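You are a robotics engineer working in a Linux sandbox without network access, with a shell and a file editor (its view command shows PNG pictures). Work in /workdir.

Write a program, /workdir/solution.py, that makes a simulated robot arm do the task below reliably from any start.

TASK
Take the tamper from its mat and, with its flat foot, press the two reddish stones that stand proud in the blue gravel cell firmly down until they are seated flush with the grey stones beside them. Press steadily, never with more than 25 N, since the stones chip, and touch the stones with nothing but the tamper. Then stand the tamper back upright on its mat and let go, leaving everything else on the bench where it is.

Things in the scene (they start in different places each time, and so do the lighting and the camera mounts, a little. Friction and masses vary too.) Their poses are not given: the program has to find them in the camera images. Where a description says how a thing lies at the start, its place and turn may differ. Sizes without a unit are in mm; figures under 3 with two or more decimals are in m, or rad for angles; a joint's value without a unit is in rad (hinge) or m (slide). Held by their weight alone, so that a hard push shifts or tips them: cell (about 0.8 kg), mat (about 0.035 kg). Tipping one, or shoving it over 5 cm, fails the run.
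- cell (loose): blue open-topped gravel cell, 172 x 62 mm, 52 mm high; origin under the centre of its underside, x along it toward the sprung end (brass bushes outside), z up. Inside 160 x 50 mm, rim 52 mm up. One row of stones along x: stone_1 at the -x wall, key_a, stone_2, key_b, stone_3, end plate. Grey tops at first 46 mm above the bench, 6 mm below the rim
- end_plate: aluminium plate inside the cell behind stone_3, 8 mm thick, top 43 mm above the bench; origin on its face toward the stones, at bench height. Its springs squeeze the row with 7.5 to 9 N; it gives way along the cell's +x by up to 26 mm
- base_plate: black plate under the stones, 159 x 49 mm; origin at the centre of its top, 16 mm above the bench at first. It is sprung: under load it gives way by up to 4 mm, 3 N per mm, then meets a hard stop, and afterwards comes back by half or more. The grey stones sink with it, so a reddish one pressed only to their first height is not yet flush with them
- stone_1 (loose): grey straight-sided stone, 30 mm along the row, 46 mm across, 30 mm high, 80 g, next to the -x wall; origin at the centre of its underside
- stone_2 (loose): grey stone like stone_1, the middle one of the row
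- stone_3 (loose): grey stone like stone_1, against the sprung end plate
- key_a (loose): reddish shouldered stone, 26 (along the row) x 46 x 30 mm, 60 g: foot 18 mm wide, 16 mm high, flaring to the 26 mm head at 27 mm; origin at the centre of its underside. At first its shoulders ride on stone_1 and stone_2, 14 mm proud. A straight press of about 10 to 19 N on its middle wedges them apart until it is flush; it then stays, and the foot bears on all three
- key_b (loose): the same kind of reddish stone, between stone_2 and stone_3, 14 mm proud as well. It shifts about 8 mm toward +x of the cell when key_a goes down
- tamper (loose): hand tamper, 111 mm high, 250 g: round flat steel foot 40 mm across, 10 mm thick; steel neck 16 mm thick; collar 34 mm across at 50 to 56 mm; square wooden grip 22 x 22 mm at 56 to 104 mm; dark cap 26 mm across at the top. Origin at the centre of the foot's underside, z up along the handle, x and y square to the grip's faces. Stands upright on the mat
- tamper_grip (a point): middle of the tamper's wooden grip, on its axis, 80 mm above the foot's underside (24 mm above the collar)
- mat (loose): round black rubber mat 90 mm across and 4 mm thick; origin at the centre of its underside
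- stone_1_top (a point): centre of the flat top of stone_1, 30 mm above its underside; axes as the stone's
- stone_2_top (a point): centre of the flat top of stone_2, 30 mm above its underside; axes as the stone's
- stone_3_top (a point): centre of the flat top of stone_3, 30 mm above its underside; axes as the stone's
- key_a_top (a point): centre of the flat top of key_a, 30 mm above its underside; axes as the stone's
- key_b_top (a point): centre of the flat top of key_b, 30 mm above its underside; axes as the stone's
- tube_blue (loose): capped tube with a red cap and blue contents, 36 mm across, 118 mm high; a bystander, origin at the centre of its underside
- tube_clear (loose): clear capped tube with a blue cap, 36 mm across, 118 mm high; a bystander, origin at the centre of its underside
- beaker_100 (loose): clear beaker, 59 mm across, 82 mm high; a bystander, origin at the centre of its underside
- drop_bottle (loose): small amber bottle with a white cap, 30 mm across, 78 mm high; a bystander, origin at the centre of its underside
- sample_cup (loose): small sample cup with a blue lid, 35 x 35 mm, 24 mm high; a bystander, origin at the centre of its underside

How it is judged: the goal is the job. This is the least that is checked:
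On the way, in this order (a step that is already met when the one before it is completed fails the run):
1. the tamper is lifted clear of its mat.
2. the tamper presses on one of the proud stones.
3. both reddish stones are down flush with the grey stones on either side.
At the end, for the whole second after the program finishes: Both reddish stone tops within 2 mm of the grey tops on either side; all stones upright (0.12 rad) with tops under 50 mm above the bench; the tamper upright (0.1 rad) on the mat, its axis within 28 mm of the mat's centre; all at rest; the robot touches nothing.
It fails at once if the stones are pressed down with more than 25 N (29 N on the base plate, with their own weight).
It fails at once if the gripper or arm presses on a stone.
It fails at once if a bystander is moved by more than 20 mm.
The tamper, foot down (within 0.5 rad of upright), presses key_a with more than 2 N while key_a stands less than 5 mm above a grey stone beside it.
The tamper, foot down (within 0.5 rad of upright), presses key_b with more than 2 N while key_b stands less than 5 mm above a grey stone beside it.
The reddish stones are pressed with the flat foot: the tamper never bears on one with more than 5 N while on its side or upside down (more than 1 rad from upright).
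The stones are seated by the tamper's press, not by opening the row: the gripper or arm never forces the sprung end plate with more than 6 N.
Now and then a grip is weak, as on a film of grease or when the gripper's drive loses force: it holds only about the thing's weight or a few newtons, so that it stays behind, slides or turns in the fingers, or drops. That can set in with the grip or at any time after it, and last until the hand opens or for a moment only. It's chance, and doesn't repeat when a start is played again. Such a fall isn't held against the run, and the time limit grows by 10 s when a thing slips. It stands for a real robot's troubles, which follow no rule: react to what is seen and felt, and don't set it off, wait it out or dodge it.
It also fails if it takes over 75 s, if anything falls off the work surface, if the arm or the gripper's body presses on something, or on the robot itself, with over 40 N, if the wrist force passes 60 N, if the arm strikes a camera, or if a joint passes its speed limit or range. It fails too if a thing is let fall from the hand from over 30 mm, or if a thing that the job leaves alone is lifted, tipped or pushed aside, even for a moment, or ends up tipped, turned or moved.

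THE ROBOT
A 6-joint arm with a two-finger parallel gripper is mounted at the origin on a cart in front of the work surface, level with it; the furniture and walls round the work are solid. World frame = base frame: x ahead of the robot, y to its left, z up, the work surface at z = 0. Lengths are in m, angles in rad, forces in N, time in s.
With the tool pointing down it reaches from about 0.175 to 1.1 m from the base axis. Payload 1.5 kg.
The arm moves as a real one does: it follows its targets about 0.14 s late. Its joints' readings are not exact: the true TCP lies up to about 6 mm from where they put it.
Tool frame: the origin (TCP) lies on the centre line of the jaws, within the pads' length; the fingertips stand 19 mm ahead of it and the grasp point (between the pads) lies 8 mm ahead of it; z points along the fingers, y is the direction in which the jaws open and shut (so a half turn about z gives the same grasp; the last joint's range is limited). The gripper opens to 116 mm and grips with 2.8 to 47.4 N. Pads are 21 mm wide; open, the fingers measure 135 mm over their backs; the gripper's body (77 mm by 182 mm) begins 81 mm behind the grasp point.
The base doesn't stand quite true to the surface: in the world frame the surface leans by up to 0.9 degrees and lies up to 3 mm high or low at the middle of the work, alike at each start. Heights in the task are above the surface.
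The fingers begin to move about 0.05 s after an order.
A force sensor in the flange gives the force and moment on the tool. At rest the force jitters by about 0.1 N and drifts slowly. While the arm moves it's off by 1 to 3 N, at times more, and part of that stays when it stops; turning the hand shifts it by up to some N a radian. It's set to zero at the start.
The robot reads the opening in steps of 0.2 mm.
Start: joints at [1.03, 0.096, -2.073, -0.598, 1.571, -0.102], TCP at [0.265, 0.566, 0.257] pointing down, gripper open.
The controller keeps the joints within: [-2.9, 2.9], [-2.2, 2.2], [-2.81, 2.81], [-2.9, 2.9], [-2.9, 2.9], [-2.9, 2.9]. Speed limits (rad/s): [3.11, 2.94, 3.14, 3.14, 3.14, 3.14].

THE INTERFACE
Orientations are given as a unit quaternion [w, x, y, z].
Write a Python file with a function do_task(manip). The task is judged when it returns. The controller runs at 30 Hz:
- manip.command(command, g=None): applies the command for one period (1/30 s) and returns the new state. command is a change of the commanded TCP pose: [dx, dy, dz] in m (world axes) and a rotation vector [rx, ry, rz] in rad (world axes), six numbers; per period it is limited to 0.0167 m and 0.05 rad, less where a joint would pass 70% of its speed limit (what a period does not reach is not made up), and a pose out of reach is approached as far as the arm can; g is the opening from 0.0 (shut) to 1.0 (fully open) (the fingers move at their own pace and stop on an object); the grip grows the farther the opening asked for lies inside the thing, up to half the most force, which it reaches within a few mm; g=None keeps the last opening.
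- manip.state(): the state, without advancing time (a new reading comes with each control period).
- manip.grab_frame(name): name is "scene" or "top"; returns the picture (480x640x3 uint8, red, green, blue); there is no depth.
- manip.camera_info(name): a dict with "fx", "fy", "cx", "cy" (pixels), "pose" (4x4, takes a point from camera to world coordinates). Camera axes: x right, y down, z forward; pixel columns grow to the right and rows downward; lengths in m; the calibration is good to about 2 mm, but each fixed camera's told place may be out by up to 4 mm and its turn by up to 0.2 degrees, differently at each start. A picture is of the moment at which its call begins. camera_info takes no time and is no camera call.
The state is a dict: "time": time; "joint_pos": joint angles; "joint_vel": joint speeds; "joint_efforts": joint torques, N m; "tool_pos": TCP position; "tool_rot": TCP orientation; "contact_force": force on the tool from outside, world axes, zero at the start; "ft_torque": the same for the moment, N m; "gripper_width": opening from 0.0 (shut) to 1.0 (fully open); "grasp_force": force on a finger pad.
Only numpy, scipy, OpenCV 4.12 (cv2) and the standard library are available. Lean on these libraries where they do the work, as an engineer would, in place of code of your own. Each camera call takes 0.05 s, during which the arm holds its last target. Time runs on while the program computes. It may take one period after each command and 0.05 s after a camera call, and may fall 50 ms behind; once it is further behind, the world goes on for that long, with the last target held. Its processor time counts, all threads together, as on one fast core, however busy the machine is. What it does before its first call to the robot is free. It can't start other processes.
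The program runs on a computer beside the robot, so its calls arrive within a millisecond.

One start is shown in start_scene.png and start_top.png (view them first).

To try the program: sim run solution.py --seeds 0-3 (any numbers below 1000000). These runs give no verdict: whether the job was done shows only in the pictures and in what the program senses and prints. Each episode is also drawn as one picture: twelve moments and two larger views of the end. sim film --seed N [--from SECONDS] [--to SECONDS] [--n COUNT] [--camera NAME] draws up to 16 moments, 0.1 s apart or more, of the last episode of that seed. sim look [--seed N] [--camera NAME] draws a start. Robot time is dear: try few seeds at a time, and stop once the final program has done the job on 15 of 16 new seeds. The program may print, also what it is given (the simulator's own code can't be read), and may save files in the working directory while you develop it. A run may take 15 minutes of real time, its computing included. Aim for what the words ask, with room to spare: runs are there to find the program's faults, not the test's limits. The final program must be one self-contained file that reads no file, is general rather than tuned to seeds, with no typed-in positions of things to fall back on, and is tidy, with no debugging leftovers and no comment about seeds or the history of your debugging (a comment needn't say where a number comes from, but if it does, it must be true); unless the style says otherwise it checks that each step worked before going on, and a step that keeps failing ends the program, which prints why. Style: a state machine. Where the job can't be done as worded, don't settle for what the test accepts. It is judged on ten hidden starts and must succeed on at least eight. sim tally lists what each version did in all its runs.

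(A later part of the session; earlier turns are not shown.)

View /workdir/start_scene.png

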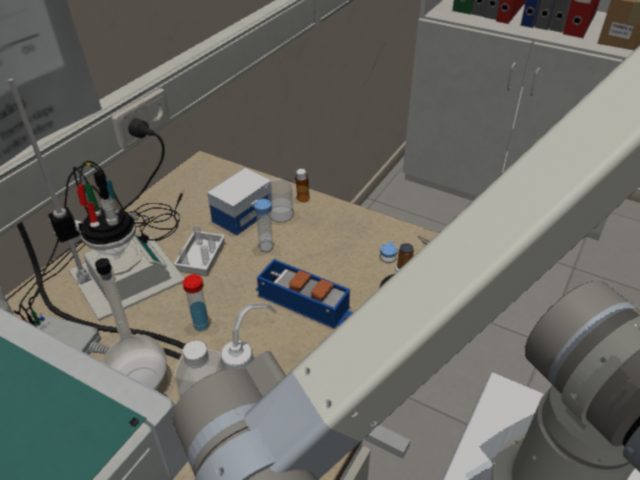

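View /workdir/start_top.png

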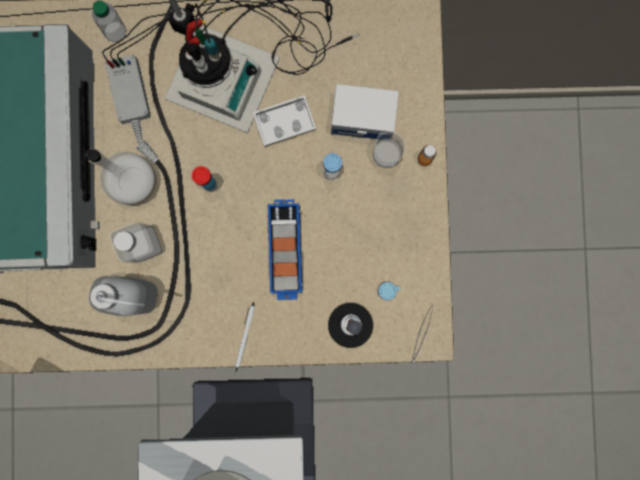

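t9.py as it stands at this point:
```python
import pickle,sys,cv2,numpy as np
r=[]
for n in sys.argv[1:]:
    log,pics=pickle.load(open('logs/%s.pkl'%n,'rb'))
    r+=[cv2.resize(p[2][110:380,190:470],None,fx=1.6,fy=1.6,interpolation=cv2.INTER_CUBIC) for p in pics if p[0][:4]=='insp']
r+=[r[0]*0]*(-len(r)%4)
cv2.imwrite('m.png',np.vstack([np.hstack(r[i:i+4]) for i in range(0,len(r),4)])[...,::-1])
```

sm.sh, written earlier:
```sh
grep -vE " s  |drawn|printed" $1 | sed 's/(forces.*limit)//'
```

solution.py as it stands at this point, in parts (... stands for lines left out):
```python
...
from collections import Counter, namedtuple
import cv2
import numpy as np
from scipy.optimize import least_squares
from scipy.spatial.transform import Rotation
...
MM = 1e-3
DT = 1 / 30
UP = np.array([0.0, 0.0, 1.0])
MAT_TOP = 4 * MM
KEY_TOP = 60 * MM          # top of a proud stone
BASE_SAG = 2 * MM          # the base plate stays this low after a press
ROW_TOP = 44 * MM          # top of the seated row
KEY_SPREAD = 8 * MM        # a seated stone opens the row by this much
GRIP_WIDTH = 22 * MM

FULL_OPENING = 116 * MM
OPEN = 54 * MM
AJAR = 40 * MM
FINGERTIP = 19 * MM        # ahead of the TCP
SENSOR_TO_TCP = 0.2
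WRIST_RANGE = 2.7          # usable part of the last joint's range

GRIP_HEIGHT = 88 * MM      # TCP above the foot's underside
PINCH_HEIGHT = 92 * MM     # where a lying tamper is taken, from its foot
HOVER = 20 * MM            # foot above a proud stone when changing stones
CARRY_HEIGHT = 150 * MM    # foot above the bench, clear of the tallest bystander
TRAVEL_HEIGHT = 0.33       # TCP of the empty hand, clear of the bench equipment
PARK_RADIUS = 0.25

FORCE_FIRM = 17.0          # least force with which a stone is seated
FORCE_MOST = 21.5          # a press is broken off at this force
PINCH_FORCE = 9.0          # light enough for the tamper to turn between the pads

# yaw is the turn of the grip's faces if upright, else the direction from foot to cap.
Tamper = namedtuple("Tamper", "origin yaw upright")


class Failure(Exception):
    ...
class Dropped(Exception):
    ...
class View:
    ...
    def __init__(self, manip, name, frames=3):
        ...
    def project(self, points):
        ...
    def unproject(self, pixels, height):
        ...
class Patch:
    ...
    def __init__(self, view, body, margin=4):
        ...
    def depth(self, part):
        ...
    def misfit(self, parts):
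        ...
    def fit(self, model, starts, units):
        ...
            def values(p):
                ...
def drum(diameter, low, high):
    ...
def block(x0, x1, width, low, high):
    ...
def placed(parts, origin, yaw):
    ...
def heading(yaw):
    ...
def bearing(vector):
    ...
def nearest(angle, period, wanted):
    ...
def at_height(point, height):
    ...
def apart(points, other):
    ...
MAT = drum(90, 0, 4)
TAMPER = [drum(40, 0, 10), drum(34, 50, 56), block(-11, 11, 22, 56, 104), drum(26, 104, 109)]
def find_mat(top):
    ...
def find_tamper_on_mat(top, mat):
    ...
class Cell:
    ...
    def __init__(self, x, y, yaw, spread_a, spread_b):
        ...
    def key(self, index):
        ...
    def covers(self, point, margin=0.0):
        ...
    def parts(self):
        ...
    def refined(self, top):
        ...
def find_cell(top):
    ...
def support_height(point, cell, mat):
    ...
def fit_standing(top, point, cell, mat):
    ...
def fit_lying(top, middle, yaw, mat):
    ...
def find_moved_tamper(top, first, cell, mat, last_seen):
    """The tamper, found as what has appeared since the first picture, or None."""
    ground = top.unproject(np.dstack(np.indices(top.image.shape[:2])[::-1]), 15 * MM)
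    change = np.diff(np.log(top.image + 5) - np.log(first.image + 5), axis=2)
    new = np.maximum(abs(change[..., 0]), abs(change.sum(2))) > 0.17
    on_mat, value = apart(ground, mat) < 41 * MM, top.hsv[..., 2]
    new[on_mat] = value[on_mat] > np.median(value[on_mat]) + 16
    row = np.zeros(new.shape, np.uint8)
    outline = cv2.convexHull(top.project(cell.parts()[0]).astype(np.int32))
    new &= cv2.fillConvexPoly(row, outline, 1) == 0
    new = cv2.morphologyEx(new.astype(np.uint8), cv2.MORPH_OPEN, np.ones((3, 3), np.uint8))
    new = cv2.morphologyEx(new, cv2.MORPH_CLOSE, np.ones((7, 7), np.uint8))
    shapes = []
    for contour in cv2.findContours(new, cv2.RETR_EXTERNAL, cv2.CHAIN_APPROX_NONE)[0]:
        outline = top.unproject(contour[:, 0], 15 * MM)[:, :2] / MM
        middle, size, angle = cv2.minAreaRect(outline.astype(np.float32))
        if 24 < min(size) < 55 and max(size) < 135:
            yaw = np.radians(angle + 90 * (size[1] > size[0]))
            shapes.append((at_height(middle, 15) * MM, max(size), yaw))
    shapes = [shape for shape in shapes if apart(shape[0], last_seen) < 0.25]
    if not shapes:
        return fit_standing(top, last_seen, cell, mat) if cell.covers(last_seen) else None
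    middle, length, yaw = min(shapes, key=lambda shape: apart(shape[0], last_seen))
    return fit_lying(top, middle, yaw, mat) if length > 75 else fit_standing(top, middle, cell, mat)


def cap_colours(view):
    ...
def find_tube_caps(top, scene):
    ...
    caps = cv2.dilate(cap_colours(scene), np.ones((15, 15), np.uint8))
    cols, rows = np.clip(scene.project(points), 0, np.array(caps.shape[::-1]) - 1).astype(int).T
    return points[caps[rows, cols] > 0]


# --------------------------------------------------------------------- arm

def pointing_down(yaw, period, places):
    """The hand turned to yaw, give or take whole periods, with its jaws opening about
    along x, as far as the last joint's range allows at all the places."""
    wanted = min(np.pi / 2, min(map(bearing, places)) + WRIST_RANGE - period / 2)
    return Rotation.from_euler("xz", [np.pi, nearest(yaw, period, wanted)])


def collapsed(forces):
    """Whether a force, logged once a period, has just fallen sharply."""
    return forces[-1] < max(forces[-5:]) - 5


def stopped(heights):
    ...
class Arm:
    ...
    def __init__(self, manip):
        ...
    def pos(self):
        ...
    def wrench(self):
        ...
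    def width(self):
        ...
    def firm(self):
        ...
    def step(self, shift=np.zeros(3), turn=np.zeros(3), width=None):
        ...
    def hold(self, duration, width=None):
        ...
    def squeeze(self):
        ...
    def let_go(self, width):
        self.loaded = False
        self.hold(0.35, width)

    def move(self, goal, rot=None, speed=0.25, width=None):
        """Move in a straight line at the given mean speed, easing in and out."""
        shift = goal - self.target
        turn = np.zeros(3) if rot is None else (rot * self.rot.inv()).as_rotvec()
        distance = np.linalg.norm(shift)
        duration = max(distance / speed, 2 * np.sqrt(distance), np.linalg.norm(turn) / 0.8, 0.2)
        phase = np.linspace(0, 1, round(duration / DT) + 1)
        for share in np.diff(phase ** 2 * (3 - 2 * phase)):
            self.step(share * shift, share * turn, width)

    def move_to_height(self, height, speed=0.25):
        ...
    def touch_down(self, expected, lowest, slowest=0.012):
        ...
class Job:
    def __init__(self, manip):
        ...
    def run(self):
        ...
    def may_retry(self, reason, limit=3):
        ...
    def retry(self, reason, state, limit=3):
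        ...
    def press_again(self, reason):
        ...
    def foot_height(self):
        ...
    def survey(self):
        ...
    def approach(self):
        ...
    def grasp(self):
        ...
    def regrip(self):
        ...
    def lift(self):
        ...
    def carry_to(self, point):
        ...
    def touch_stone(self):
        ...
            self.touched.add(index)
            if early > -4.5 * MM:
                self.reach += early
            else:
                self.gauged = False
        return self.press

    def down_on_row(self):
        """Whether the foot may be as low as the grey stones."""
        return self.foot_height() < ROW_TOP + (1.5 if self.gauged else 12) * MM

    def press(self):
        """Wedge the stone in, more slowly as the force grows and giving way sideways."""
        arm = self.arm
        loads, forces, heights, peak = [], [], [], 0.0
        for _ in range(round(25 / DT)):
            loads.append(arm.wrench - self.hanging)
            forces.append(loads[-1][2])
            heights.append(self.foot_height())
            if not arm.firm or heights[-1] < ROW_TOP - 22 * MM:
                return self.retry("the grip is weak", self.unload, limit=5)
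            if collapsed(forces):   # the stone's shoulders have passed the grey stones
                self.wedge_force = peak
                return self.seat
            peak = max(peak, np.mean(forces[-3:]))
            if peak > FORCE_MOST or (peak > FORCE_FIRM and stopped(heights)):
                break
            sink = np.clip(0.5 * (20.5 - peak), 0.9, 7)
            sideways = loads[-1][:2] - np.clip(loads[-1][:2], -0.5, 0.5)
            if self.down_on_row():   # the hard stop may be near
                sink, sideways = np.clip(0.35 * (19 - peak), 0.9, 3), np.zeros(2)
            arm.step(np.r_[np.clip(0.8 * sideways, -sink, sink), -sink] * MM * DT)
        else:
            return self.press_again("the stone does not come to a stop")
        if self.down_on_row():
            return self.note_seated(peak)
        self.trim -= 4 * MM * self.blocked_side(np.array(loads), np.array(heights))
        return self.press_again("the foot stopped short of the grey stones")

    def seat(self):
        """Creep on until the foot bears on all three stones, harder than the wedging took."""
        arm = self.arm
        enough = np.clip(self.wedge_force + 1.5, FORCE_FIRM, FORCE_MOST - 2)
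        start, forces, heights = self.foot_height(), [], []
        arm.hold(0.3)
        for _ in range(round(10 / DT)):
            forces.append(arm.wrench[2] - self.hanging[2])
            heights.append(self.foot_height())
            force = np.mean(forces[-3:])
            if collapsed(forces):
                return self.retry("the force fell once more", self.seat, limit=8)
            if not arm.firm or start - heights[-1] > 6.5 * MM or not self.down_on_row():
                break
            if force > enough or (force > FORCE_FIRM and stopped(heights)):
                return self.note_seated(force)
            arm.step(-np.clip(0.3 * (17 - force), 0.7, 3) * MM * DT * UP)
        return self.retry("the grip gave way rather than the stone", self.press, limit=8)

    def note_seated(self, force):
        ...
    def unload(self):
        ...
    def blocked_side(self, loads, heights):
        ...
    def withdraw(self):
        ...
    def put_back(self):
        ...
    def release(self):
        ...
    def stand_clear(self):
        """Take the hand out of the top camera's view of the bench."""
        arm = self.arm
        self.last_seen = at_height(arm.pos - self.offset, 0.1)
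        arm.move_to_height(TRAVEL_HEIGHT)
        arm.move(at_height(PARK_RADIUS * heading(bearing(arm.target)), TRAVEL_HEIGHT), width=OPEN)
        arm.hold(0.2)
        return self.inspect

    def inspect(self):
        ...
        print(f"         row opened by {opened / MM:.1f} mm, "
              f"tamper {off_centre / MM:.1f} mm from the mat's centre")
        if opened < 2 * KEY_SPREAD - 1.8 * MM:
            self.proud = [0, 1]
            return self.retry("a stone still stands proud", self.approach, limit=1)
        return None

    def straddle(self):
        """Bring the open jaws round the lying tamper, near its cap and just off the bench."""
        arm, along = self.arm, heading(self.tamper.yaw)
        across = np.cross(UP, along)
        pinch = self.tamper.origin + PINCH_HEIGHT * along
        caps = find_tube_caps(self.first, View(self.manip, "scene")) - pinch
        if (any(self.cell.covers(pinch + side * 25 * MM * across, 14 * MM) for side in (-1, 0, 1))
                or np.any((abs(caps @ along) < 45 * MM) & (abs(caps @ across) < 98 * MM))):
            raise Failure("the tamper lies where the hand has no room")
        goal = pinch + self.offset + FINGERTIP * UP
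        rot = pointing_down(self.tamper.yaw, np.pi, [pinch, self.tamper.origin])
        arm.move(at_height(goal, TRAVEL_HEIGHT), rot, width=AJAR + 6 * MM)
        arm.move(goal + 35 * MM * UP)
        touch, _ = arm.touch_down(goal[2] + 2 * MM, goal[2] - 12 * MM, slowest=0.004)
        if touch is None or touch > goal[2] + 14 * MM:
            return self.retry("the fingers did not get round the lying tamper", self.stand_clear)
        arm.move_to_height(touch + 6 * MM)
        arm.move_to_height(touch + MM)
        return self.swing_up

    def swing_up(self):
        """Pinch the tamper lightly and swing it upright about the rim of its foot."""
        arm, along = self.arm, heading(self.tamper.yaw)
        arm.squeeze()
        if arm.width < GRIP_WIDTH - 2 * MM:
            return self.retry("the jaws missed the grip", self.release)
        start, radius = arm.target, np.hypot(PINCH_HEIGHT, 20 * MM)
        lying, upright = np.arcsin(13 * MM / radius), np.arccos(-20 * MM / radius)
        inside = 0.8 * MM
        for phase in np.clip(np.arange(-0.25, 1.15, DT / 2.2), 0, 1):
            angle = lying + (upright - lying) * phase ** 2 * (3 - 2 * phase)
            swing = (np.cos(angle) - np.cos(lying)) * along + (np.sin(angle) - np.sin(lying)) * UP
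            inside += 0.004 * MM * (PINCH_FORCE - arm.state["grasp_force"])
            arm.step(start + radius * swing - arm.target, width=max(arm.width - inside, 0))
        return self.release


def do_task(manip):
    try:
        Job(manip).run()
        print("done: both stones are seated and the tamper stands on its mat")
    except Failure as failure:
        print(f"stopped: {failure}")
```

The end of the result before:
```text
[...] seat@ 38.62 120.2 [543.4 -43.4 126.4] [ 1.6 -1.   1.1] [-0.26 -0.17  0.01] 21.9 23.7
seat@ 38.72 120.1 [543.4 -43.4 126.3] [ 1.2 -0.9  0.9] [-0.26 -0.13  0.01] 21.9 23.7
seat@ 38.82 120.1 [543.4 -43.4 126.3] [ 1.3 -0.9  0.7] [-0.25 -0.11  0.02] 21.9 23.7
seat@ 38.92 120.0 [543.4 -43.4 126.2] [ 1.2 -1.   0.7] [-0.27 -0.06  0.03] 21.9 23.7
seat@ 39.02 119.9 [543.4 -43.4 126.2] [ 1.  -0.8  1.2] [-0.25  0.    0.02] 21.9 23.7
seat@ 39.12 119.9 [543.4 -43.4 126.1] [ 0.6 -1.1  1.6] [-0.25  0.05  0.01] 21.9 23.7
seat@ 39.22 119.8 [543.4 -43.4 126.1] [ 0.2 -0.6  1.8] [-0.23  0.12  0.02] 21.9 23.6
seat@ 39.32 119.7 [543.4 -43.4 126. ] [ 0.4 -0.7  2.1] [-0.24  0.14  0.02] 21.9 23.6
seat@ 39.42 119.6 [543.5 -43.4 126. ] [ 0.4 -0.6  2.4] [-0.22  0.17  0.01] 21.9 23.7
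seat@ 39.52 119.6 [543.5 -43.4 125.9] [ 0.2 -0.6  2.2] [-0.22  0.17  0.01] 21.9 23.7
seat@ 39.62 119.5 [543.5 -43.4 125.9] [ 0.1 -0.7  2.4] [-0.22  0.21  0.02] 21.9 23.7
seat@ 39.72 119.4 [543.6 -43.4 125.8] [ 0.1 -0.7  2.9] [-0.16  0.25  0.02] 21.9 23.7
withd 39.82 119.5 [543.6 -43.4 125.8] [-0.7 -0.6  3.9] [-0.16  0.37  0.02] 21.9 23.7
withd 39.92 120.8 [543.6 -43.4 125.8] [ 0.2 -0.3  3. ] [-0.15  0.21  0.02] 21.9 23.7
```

```bash
cd /workdir; python3 - <<'E'
s=open('solution.py').read()
def rep(a,b):
    global s
    assert s.count(a)==1,(s.count(a),a); s=s.replace(a,b)
rep('''    def down_on_row(self):
        """Whether the foot may be as low as the grey stones."""
        return self.foot_height() < ROW_TOP + (1.5 if self.gauged else 12) * MM
''','''    def near_stop(self, within):
        """Whether the foot may be this close to its height with the row on its hard stop."""
        doubt = 0 if self.gauged else 11 * MM
        return self.foot_height() < ROW_TOP - BASE_SAG + within + doubt
''')
rep('''            if self.down_on_row():   # the hard stop may be near
                sink, sideways = np.clip(0.35 * (19 - peak), 0.9, 3), np.zeros(2)''','''            if self.near_stop(4 * MM):
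                sink, sideways = np.clip(0.4 * (20.5 - peak), 0.9, 3), np.zeros(2)''')
rep('''        if self.down_on_row():
''','''        if self.near_stop(1.2 * MM):
''')
rep("not self.down_on_row():","not self.near_stop(4 * MM):")
rep('''            if force > enough or (force > FORCE_FIRM and stopped(heights)):
                return self.note_seated(force)
''','''            bears = force > enough or (force > FORCE_FIRM and stopped(heights))
            if bears and self.near_stop(1.2 * MM):
                return self.note_seated(force)
            if force > FORCE_MOST - 1:
                return self.press_again("the foot stopped short of the grey stones")
''')
rep("PINCH_FORCE = 9.0  ","PINCH_FORCE = 13.0 ")
rep("inside = 0.8 * MM","inside = 1.7 * MM")
rep("inside += 0.004","inside += 0.002")
rep('''        start, radius = arm.target,''','''        if self.cell.covers(self.tamper.origin - 20 * MM * along, 32 * MM):
            arm.move(arm.target + 35 * MM * along + 4 * MM * UP, speed=0.06)   # room for the foot
        start, radius = arm.target,''')
rep('''max(arm.width - inside, 0))
''','''max(arm.width - inside, 0))
        if arm.width > GRIP_WIDTH - 2 * MM:
            arm.touch_down(arm.pos[2], start[2])
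''')
rep("self.hold(0.35, width)","self.hold(0.35 if self.width > GRIP_WIDTH - 2 * MM else 0.6, width)")
open('solution.py','w').write(s)
t=open('inj.txt').read()
i=t.index('MODES='); j=t.index('_cmd=')
t=t[:i]+'''MODES={'469831':('touch_stone',1,1.0,'drop'),'459079':('put_back',1,1.4,'drop'),
 '463010':('touch_stone',1,1.2,'drop'),'480929':('put_back',1,1.1,'drop')}
'''+t[j:]
open('inj.txt','w').write(t)
E
cat solution.py wrap.txt inj.txt > inj.py; sim run inj.py --seeds 10-13 > r.txt; sh sm.sh r.txt; grep drawn r.txt | head -1;python3 t9.py 469831 459079 463010 480929
```

View /workdir/m.png

```text
seed 10: ran (49.35 s, 1.23 s of it while the program computed)
  peaks : {'wrist_N': 9.41, 'joint_speed': 0.47}
    log 469831
    INJECT ('touch_stone', 1, 1.0, 'drop')
             the tamper slipped out of the hand
             the tamper lies on its side
             the tamper lies on its side
             the tamper lies on its side
    stopped: the tamper lies where the hand has no room
    WEAK 10.7 11.1 13
    PEAKS []
seed 11: ran (68.74 s, 2.83 s of it while the program computed)
  peaks : {'wrist_N': 14.83, 'joint_speed': 0.5}
    log 459079
    INJECT ('put_back', 1, 1.4, 'drop')
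             seated: foot 41.7 mm up, 17.0 N
             seated: foot 41.4 mm up, 17.0 N
             the tamper slipped out of the hand
             the tamper has to be fetched again
             the jaws missed the grip
             the tamper has to be fetched again
             the jaws missed the grip
             the tamper has to be fetched again
             the jaws missed the grip
             the tamper has to be fetched again
    stopped: the tamper has to be fetched again
    WEAK 36.7 37.1 13
    PEAKS [17.5, 17.7]
seed 12: ran (27.67 s, 1.43 s of it while the program computed)
  peaks : {'wrist_N': 10.57, 'joint_speed': 0.41}
    log 463010
    INJECT ('touch_stone', 1, 1.2, 'drop')
             the tamper slipped out of the hand
             the tamper lies on its side
             the jaws missed the grip
             the tamper lies on its side
    stopped: the tamper lies where the hand has no room
    WEAK 11.1 11.5 13
    PEAKS []
seed 13: ran (93.56 s, 2.98 s of it while the program computed)
  peaks : {'wrist_N': 15.27, 'joint_speed': 0.47}
    log 480929
    INJECT ('put_back', 1, 1.1, 'drop')
             seated: foot 41.6 mm up, 17.2 N
             seated: foot 41.6 mm up, 17.3 N
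             the tamper slipped out of the hand
             the tamper lies on its side
             the tamper lies on its side
             the tamper lies on its side
             the tamper is not to be seen
             the tamper is not to be seen
             the tamper is not to be seen
             the tamper is not to be seen
    stopped: the tamper is not to be seen
    WEAK 35.4 35.8 13
    PEAKS [17.7, 18.1]
4 run
seed 10 drawn, picture: /workdir/pics/film_68_10.png
```

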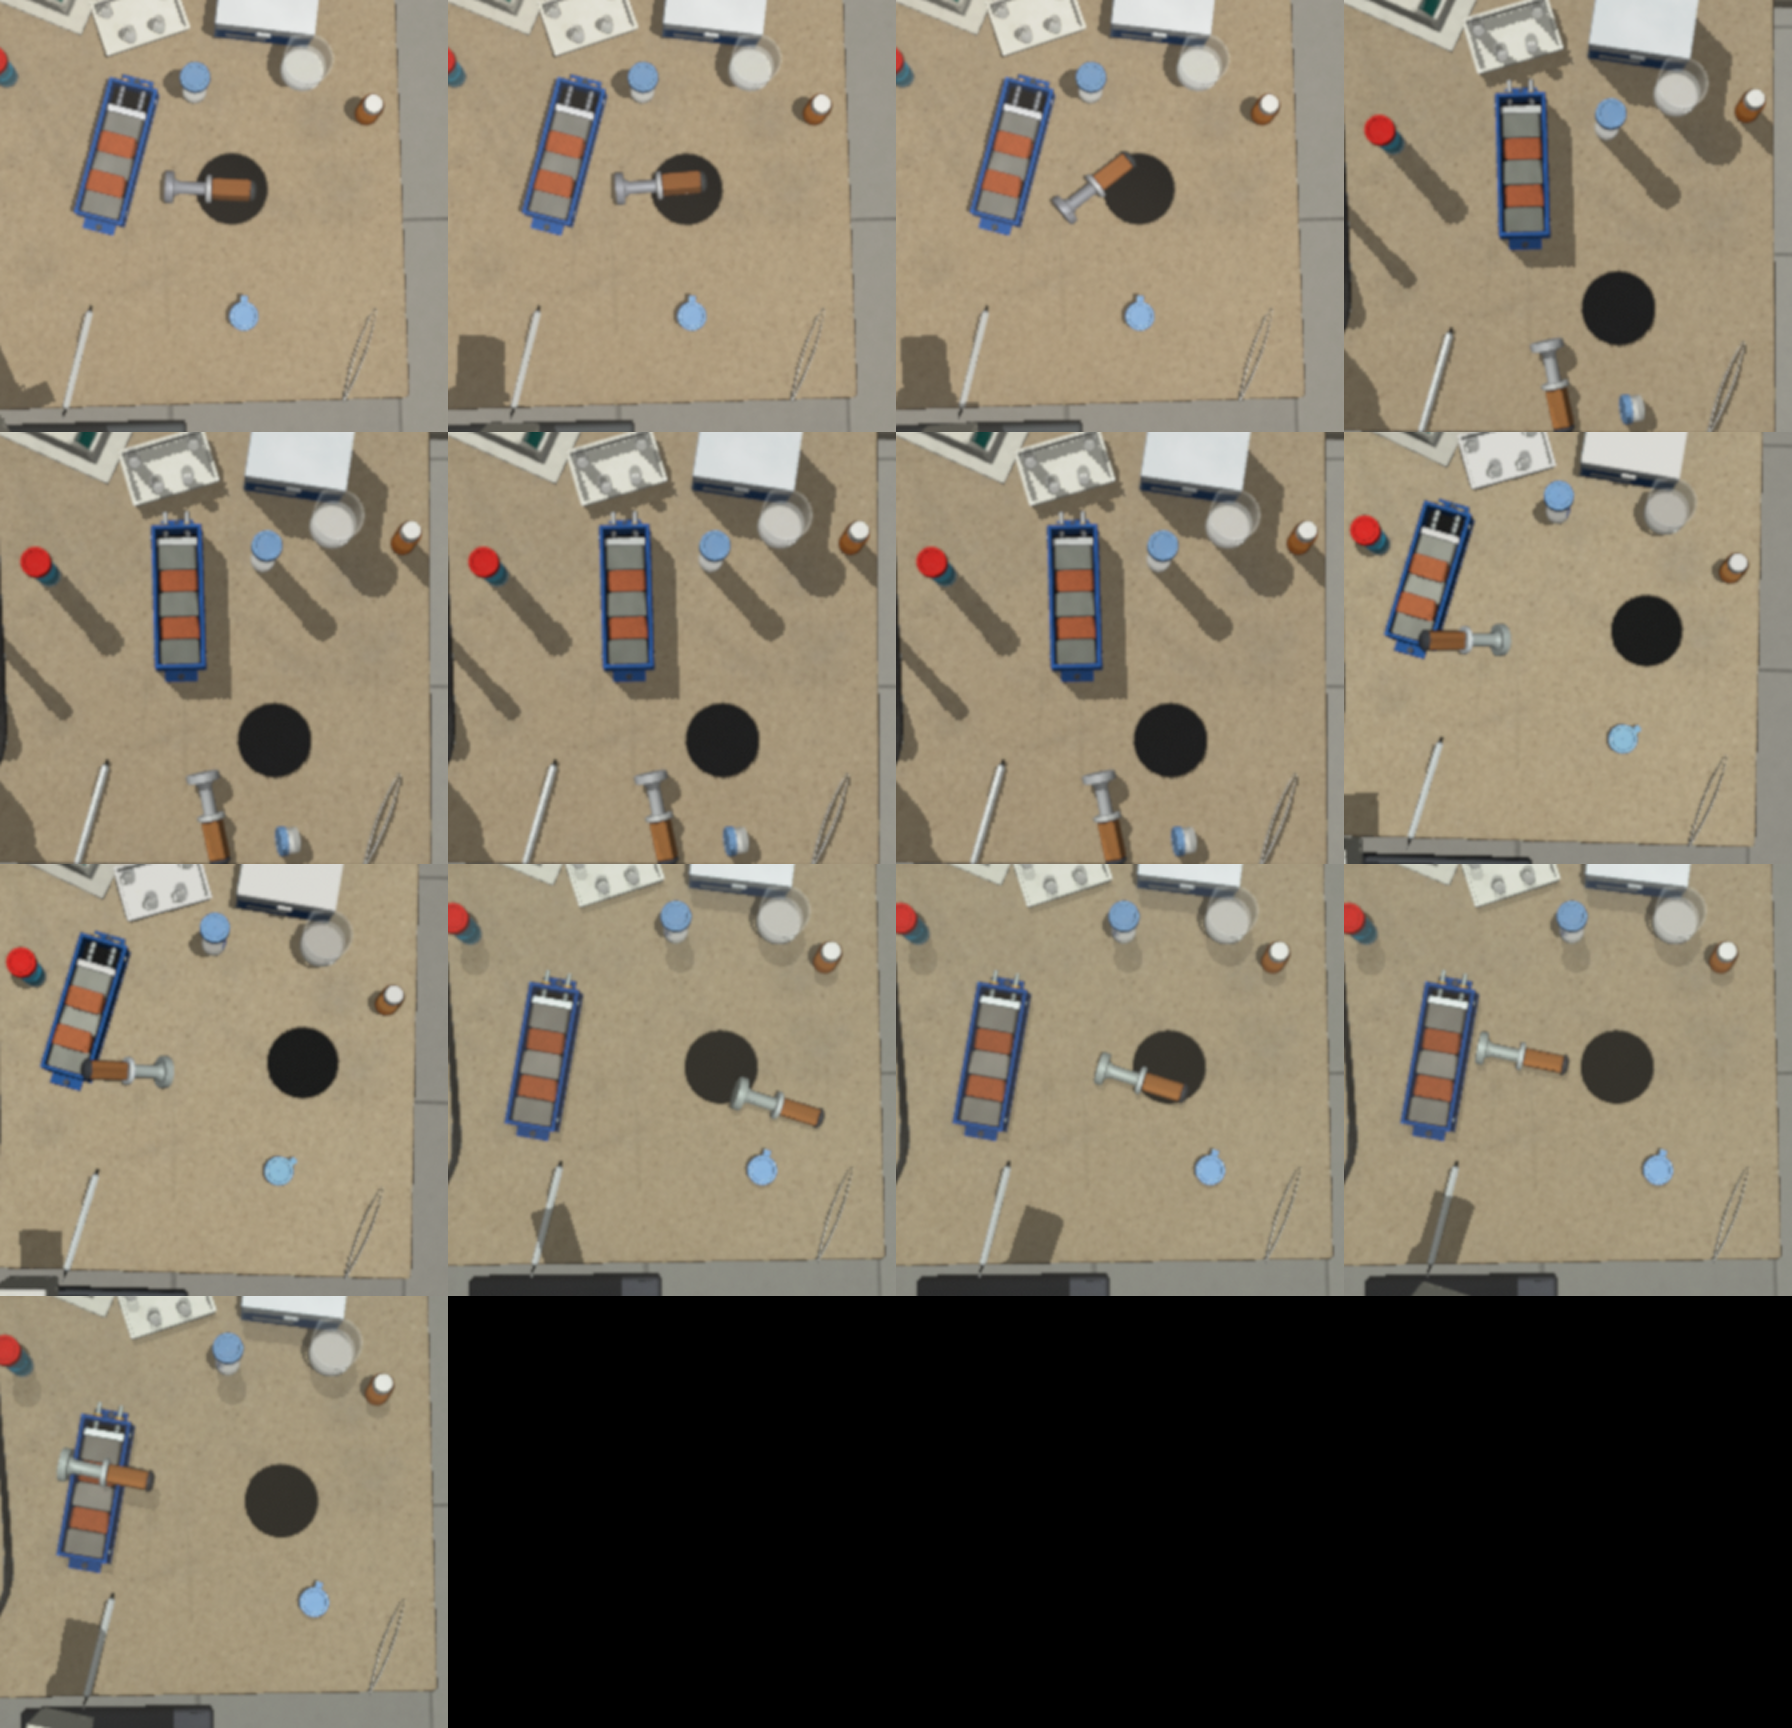

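```bash
cd /workdir; python3 - <<'E'
s=open('solution.py').read()
def rep(a,b):
    global s
    assert s.count(a)==1,(s.count(a),a); s=s.replace(a,b)
def between(a,b,t):
    global s
    i=s.index(a); j=s.index(b,i); s=s[:i]+t+s[j:]
between("    def straddle","def do_task",'''    def straddle(self):
        """Bring the open jaws round the lying tamper's grip, the hand leaning toward its cap."""
        arm, along = self.arm, heading(self.tamper.yaw)
        axis = np.cross(along, UP)
        grip = self.tamper.origin + 82 * MM * along
        caps = find_tube_caps(self.first, View(self.manip, "scene")) - grip
        if (any(self.cell.covers(grip + side * 25 * MM * axis, 16 * MM) for side in (-1, 0, 1))
                or np.any((abs(caps @ along + 0.05) < 0.16) & (abs(caps @ axis) < 0.096))):
            raise Failure("the tamper lies where the hand has no room")
        lean = Rotation.from_rotvec(-LEAN * axis)
        rot = lean * pointing_down(self.tamper.yaw, np.pi, [grip], spare=0.8)
        goal = grip + self.offset + 15 * MM * UP + lean.apply(8 * MM * UP)
        arm.move(at_height(goal, 0.25), rot, width=AJAR + 6 * MM)
        arm.move(goal + 35 * MM * UP)
        touch, _ = arm.touch_down(goal[2] + 3 * MM, goal[2] - 12 * MM, slowest=0.004)
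        if touch is None or touch > goal[2] + 14 * MM:
            return self.retry("the fingers did not get round the lying tamper", self.stand_clear)
        arm.move_to_height(touch + 6 * MM)
        arm.move_to_height(touch + 0.5 * MM)
        return self.swing_up

    def swing_up(self):
        """Turn the tamper about the rim of its foot until it can only settle upright."""
        arm, axis = self.arm, np.cross(heading(self.tamper.yaw), UP)
        arm.squeeze()
        if arm.width < GRIP_WIDTH - 2 * MM:
            return self.retry("the jaws missed the grip", self.release)
        arm.loaded = True
        pivot = at_height(self.tamper.origin + self.offset, arm.target[2] - 22 * MM)
        lever = arm.target - pivot
        for share in eased_shares(2.4):
            turn = share * SWING * axis
            lever = Rotation.from_rotvec(turn).apply(lever)
            pivot = pivot + share * 6 * MM * UP
            arm.step(pivot + lever - arm.target, turn)
        return self.set_down

    def set_down(self):
        touch, _ = self.arm.touch_down(self.arm.pos[2], self.arm.pos[2] - 25 * MM)
        if touch is None:
            return self.retry("the foot did not meet the bench", self.set_down, limit=1)
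        return self.release


''')
rep('''        lever = arm.target - pivot
''','''        lever = arm.target - pivot
        if self.cell.covers(self.tamper.origin - 20 * MM * along, 32 * MM):
            pivot = pivot + 35 * MM * along + 6 * MM * UP   # make room for the foot
            arm.move(pivot + lever, speed=0.06)
''')
rep("arm, axis = self.arm, np.cross(heading(self.tamper.yaw), UP)","arm, along = self.arm, heading(self.tamper.yaw)\n        axis = np.cross(along, UP)")
rep('''        phase = np.linspace(0, 1, round(duration / DT) + 1)
        for share in np.diff(phase ** 2 * (3 - 2 * phase)):
''','''        for share in eased_shares(duration):
''')
rep('''def collapsed(''','''def eased_shares(duration):
    """The share of a move that falls to each period, easing in and out."""
    phase = np.linspace(0, 1, round(duration / DT) + 1)
    return np.diff(phase ** 2 * (3 - 2 * phase))


def collapsed(''')
rep(" at the given mean speed, easing in and out."," at the given mean speed.")
rep("period, places):","period, places, spare=0.0):")
rep("WRIST_RANGE - period","WRIST_RANGE - spare - period")
between("PINCH_HEIGHT = ","HOVER =","")
between("PINCH_FORCE = ","\n# yaw is","")
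rep("PARK_RADIUS = 0.25\n","""PARK_RADIUS = 0.25
LEAN = 0.52                # tilt of the hand when it takes a lying tamper
SWING = 1.48               # turn of the hand that then stands it up
""")
between("FINGERTIP = ","SENSOR_TO","")
rep("        arm.move_to_height(TRAVEL_HEIGHT)\n","        plumb = Rotation.align_vectors(-UP, arm.rot.apply(UP))[0] * arm.rot\n        arm.move(at_height(arm.target, TRAVEL_HEIGHT), plumb)\n")
rep("min(shapes, key=lambda shape: apart(shape[0], last_seen))","max(shapes, key=lambda shape: shape[1])")
open('solution.py','w').write(s)
t=open('inj.txt').read().replace("'463010':('touch_stone',1,1.2","'463010':('touch_stone',1,1.05").replace("('put_back',1,1.4","('put_back',1,1.25")
open('inj.txt','w').write(t)
E
cat solution.py wrap.txt inj.txt > inj.py; sim run inj.py --seeds 10-13 > r.txt; sh sm.sh r.txt; grep drawn r.txt | head -1;python3 t9.py 469831 459079 463010 480929
```

View /workdir/m.png

```text
seed 10: ran (28.32 s, 1.81 s of it while the program computed)
  peaks : {'wrist_N': 12.61, 'joint_speed': 0.65}
    log 469831
    INJECT ('touch_stone', 1, 1.0, 'drop')
             the tamper slipped out of the hand
             the tamper lies on its side
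             the jaws missed the grip
             the tamper is not to be seen
             the tamper is not to be seen
             the tamper is not to be seen
             the tamper is not to be seen
    stopped: the tamper is not to be seen
    WEAK 10.7 11.1 13
    PEAKS []
seed 11: stopped at 75.00 s: out of time (75.0 s, 0.46 s of it while the program computed)
  peaks : {'wrist_N': 14.88, 'joint_speed': 0.66}
    log 459079
    INJECT ('put_back', 1, 1.25, 'drop')
             seated: foot 41.8 mm up, 17.0 N
             seated: foot 41.6 mm up, 17.1 N
             the tamper slipped out of the hand
             the tamper lies on its side
    WEAK 36.4 36.8 13
    PEAKS [17.3, 17.8]
seed 12: stopped at 75.00 s: out of time (75.0 s, 1.31 s of it while the program computed)
  peaks : {'wrist_N': 16.29, 'joint_speed': 0.42}
    log 463010
    INJECT ('touch_stone', 1, 1.05, 'drop')
             the tamper slipped out of the hand
             the tamper lies on its side
             the tamper has to be fetched again
             seated: foot 42.7 mm up, 17.0 N
             seated: foot 41.8 mm up, 18.3 N
    WEAK 10.9 11.3 13
    PEAKS [19.1, 18.8]
seed 13: ran (40.05 s, 0.63 s of it while the program computed)
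  peaks : {'wrist_N': 15.06, 'joint_speed': 0.47}
    log 480929
    INJECT ('put_back', 1, 1.1, 'drop')
             seated: foot 41.7 mm up, 17.0 N
             seated: foot 41.6 mm up, 17.1 N
             the tamper slipped out of the hand
             the tamper lies on its side
    stopped: the tamper lies where the hand has no room
    WEAK 35.3 35.7 13
    PEAKS [17.2, 17.9]
4 run
seed 10 drawn, picture: /workdir/pics/film_72_10.png
```

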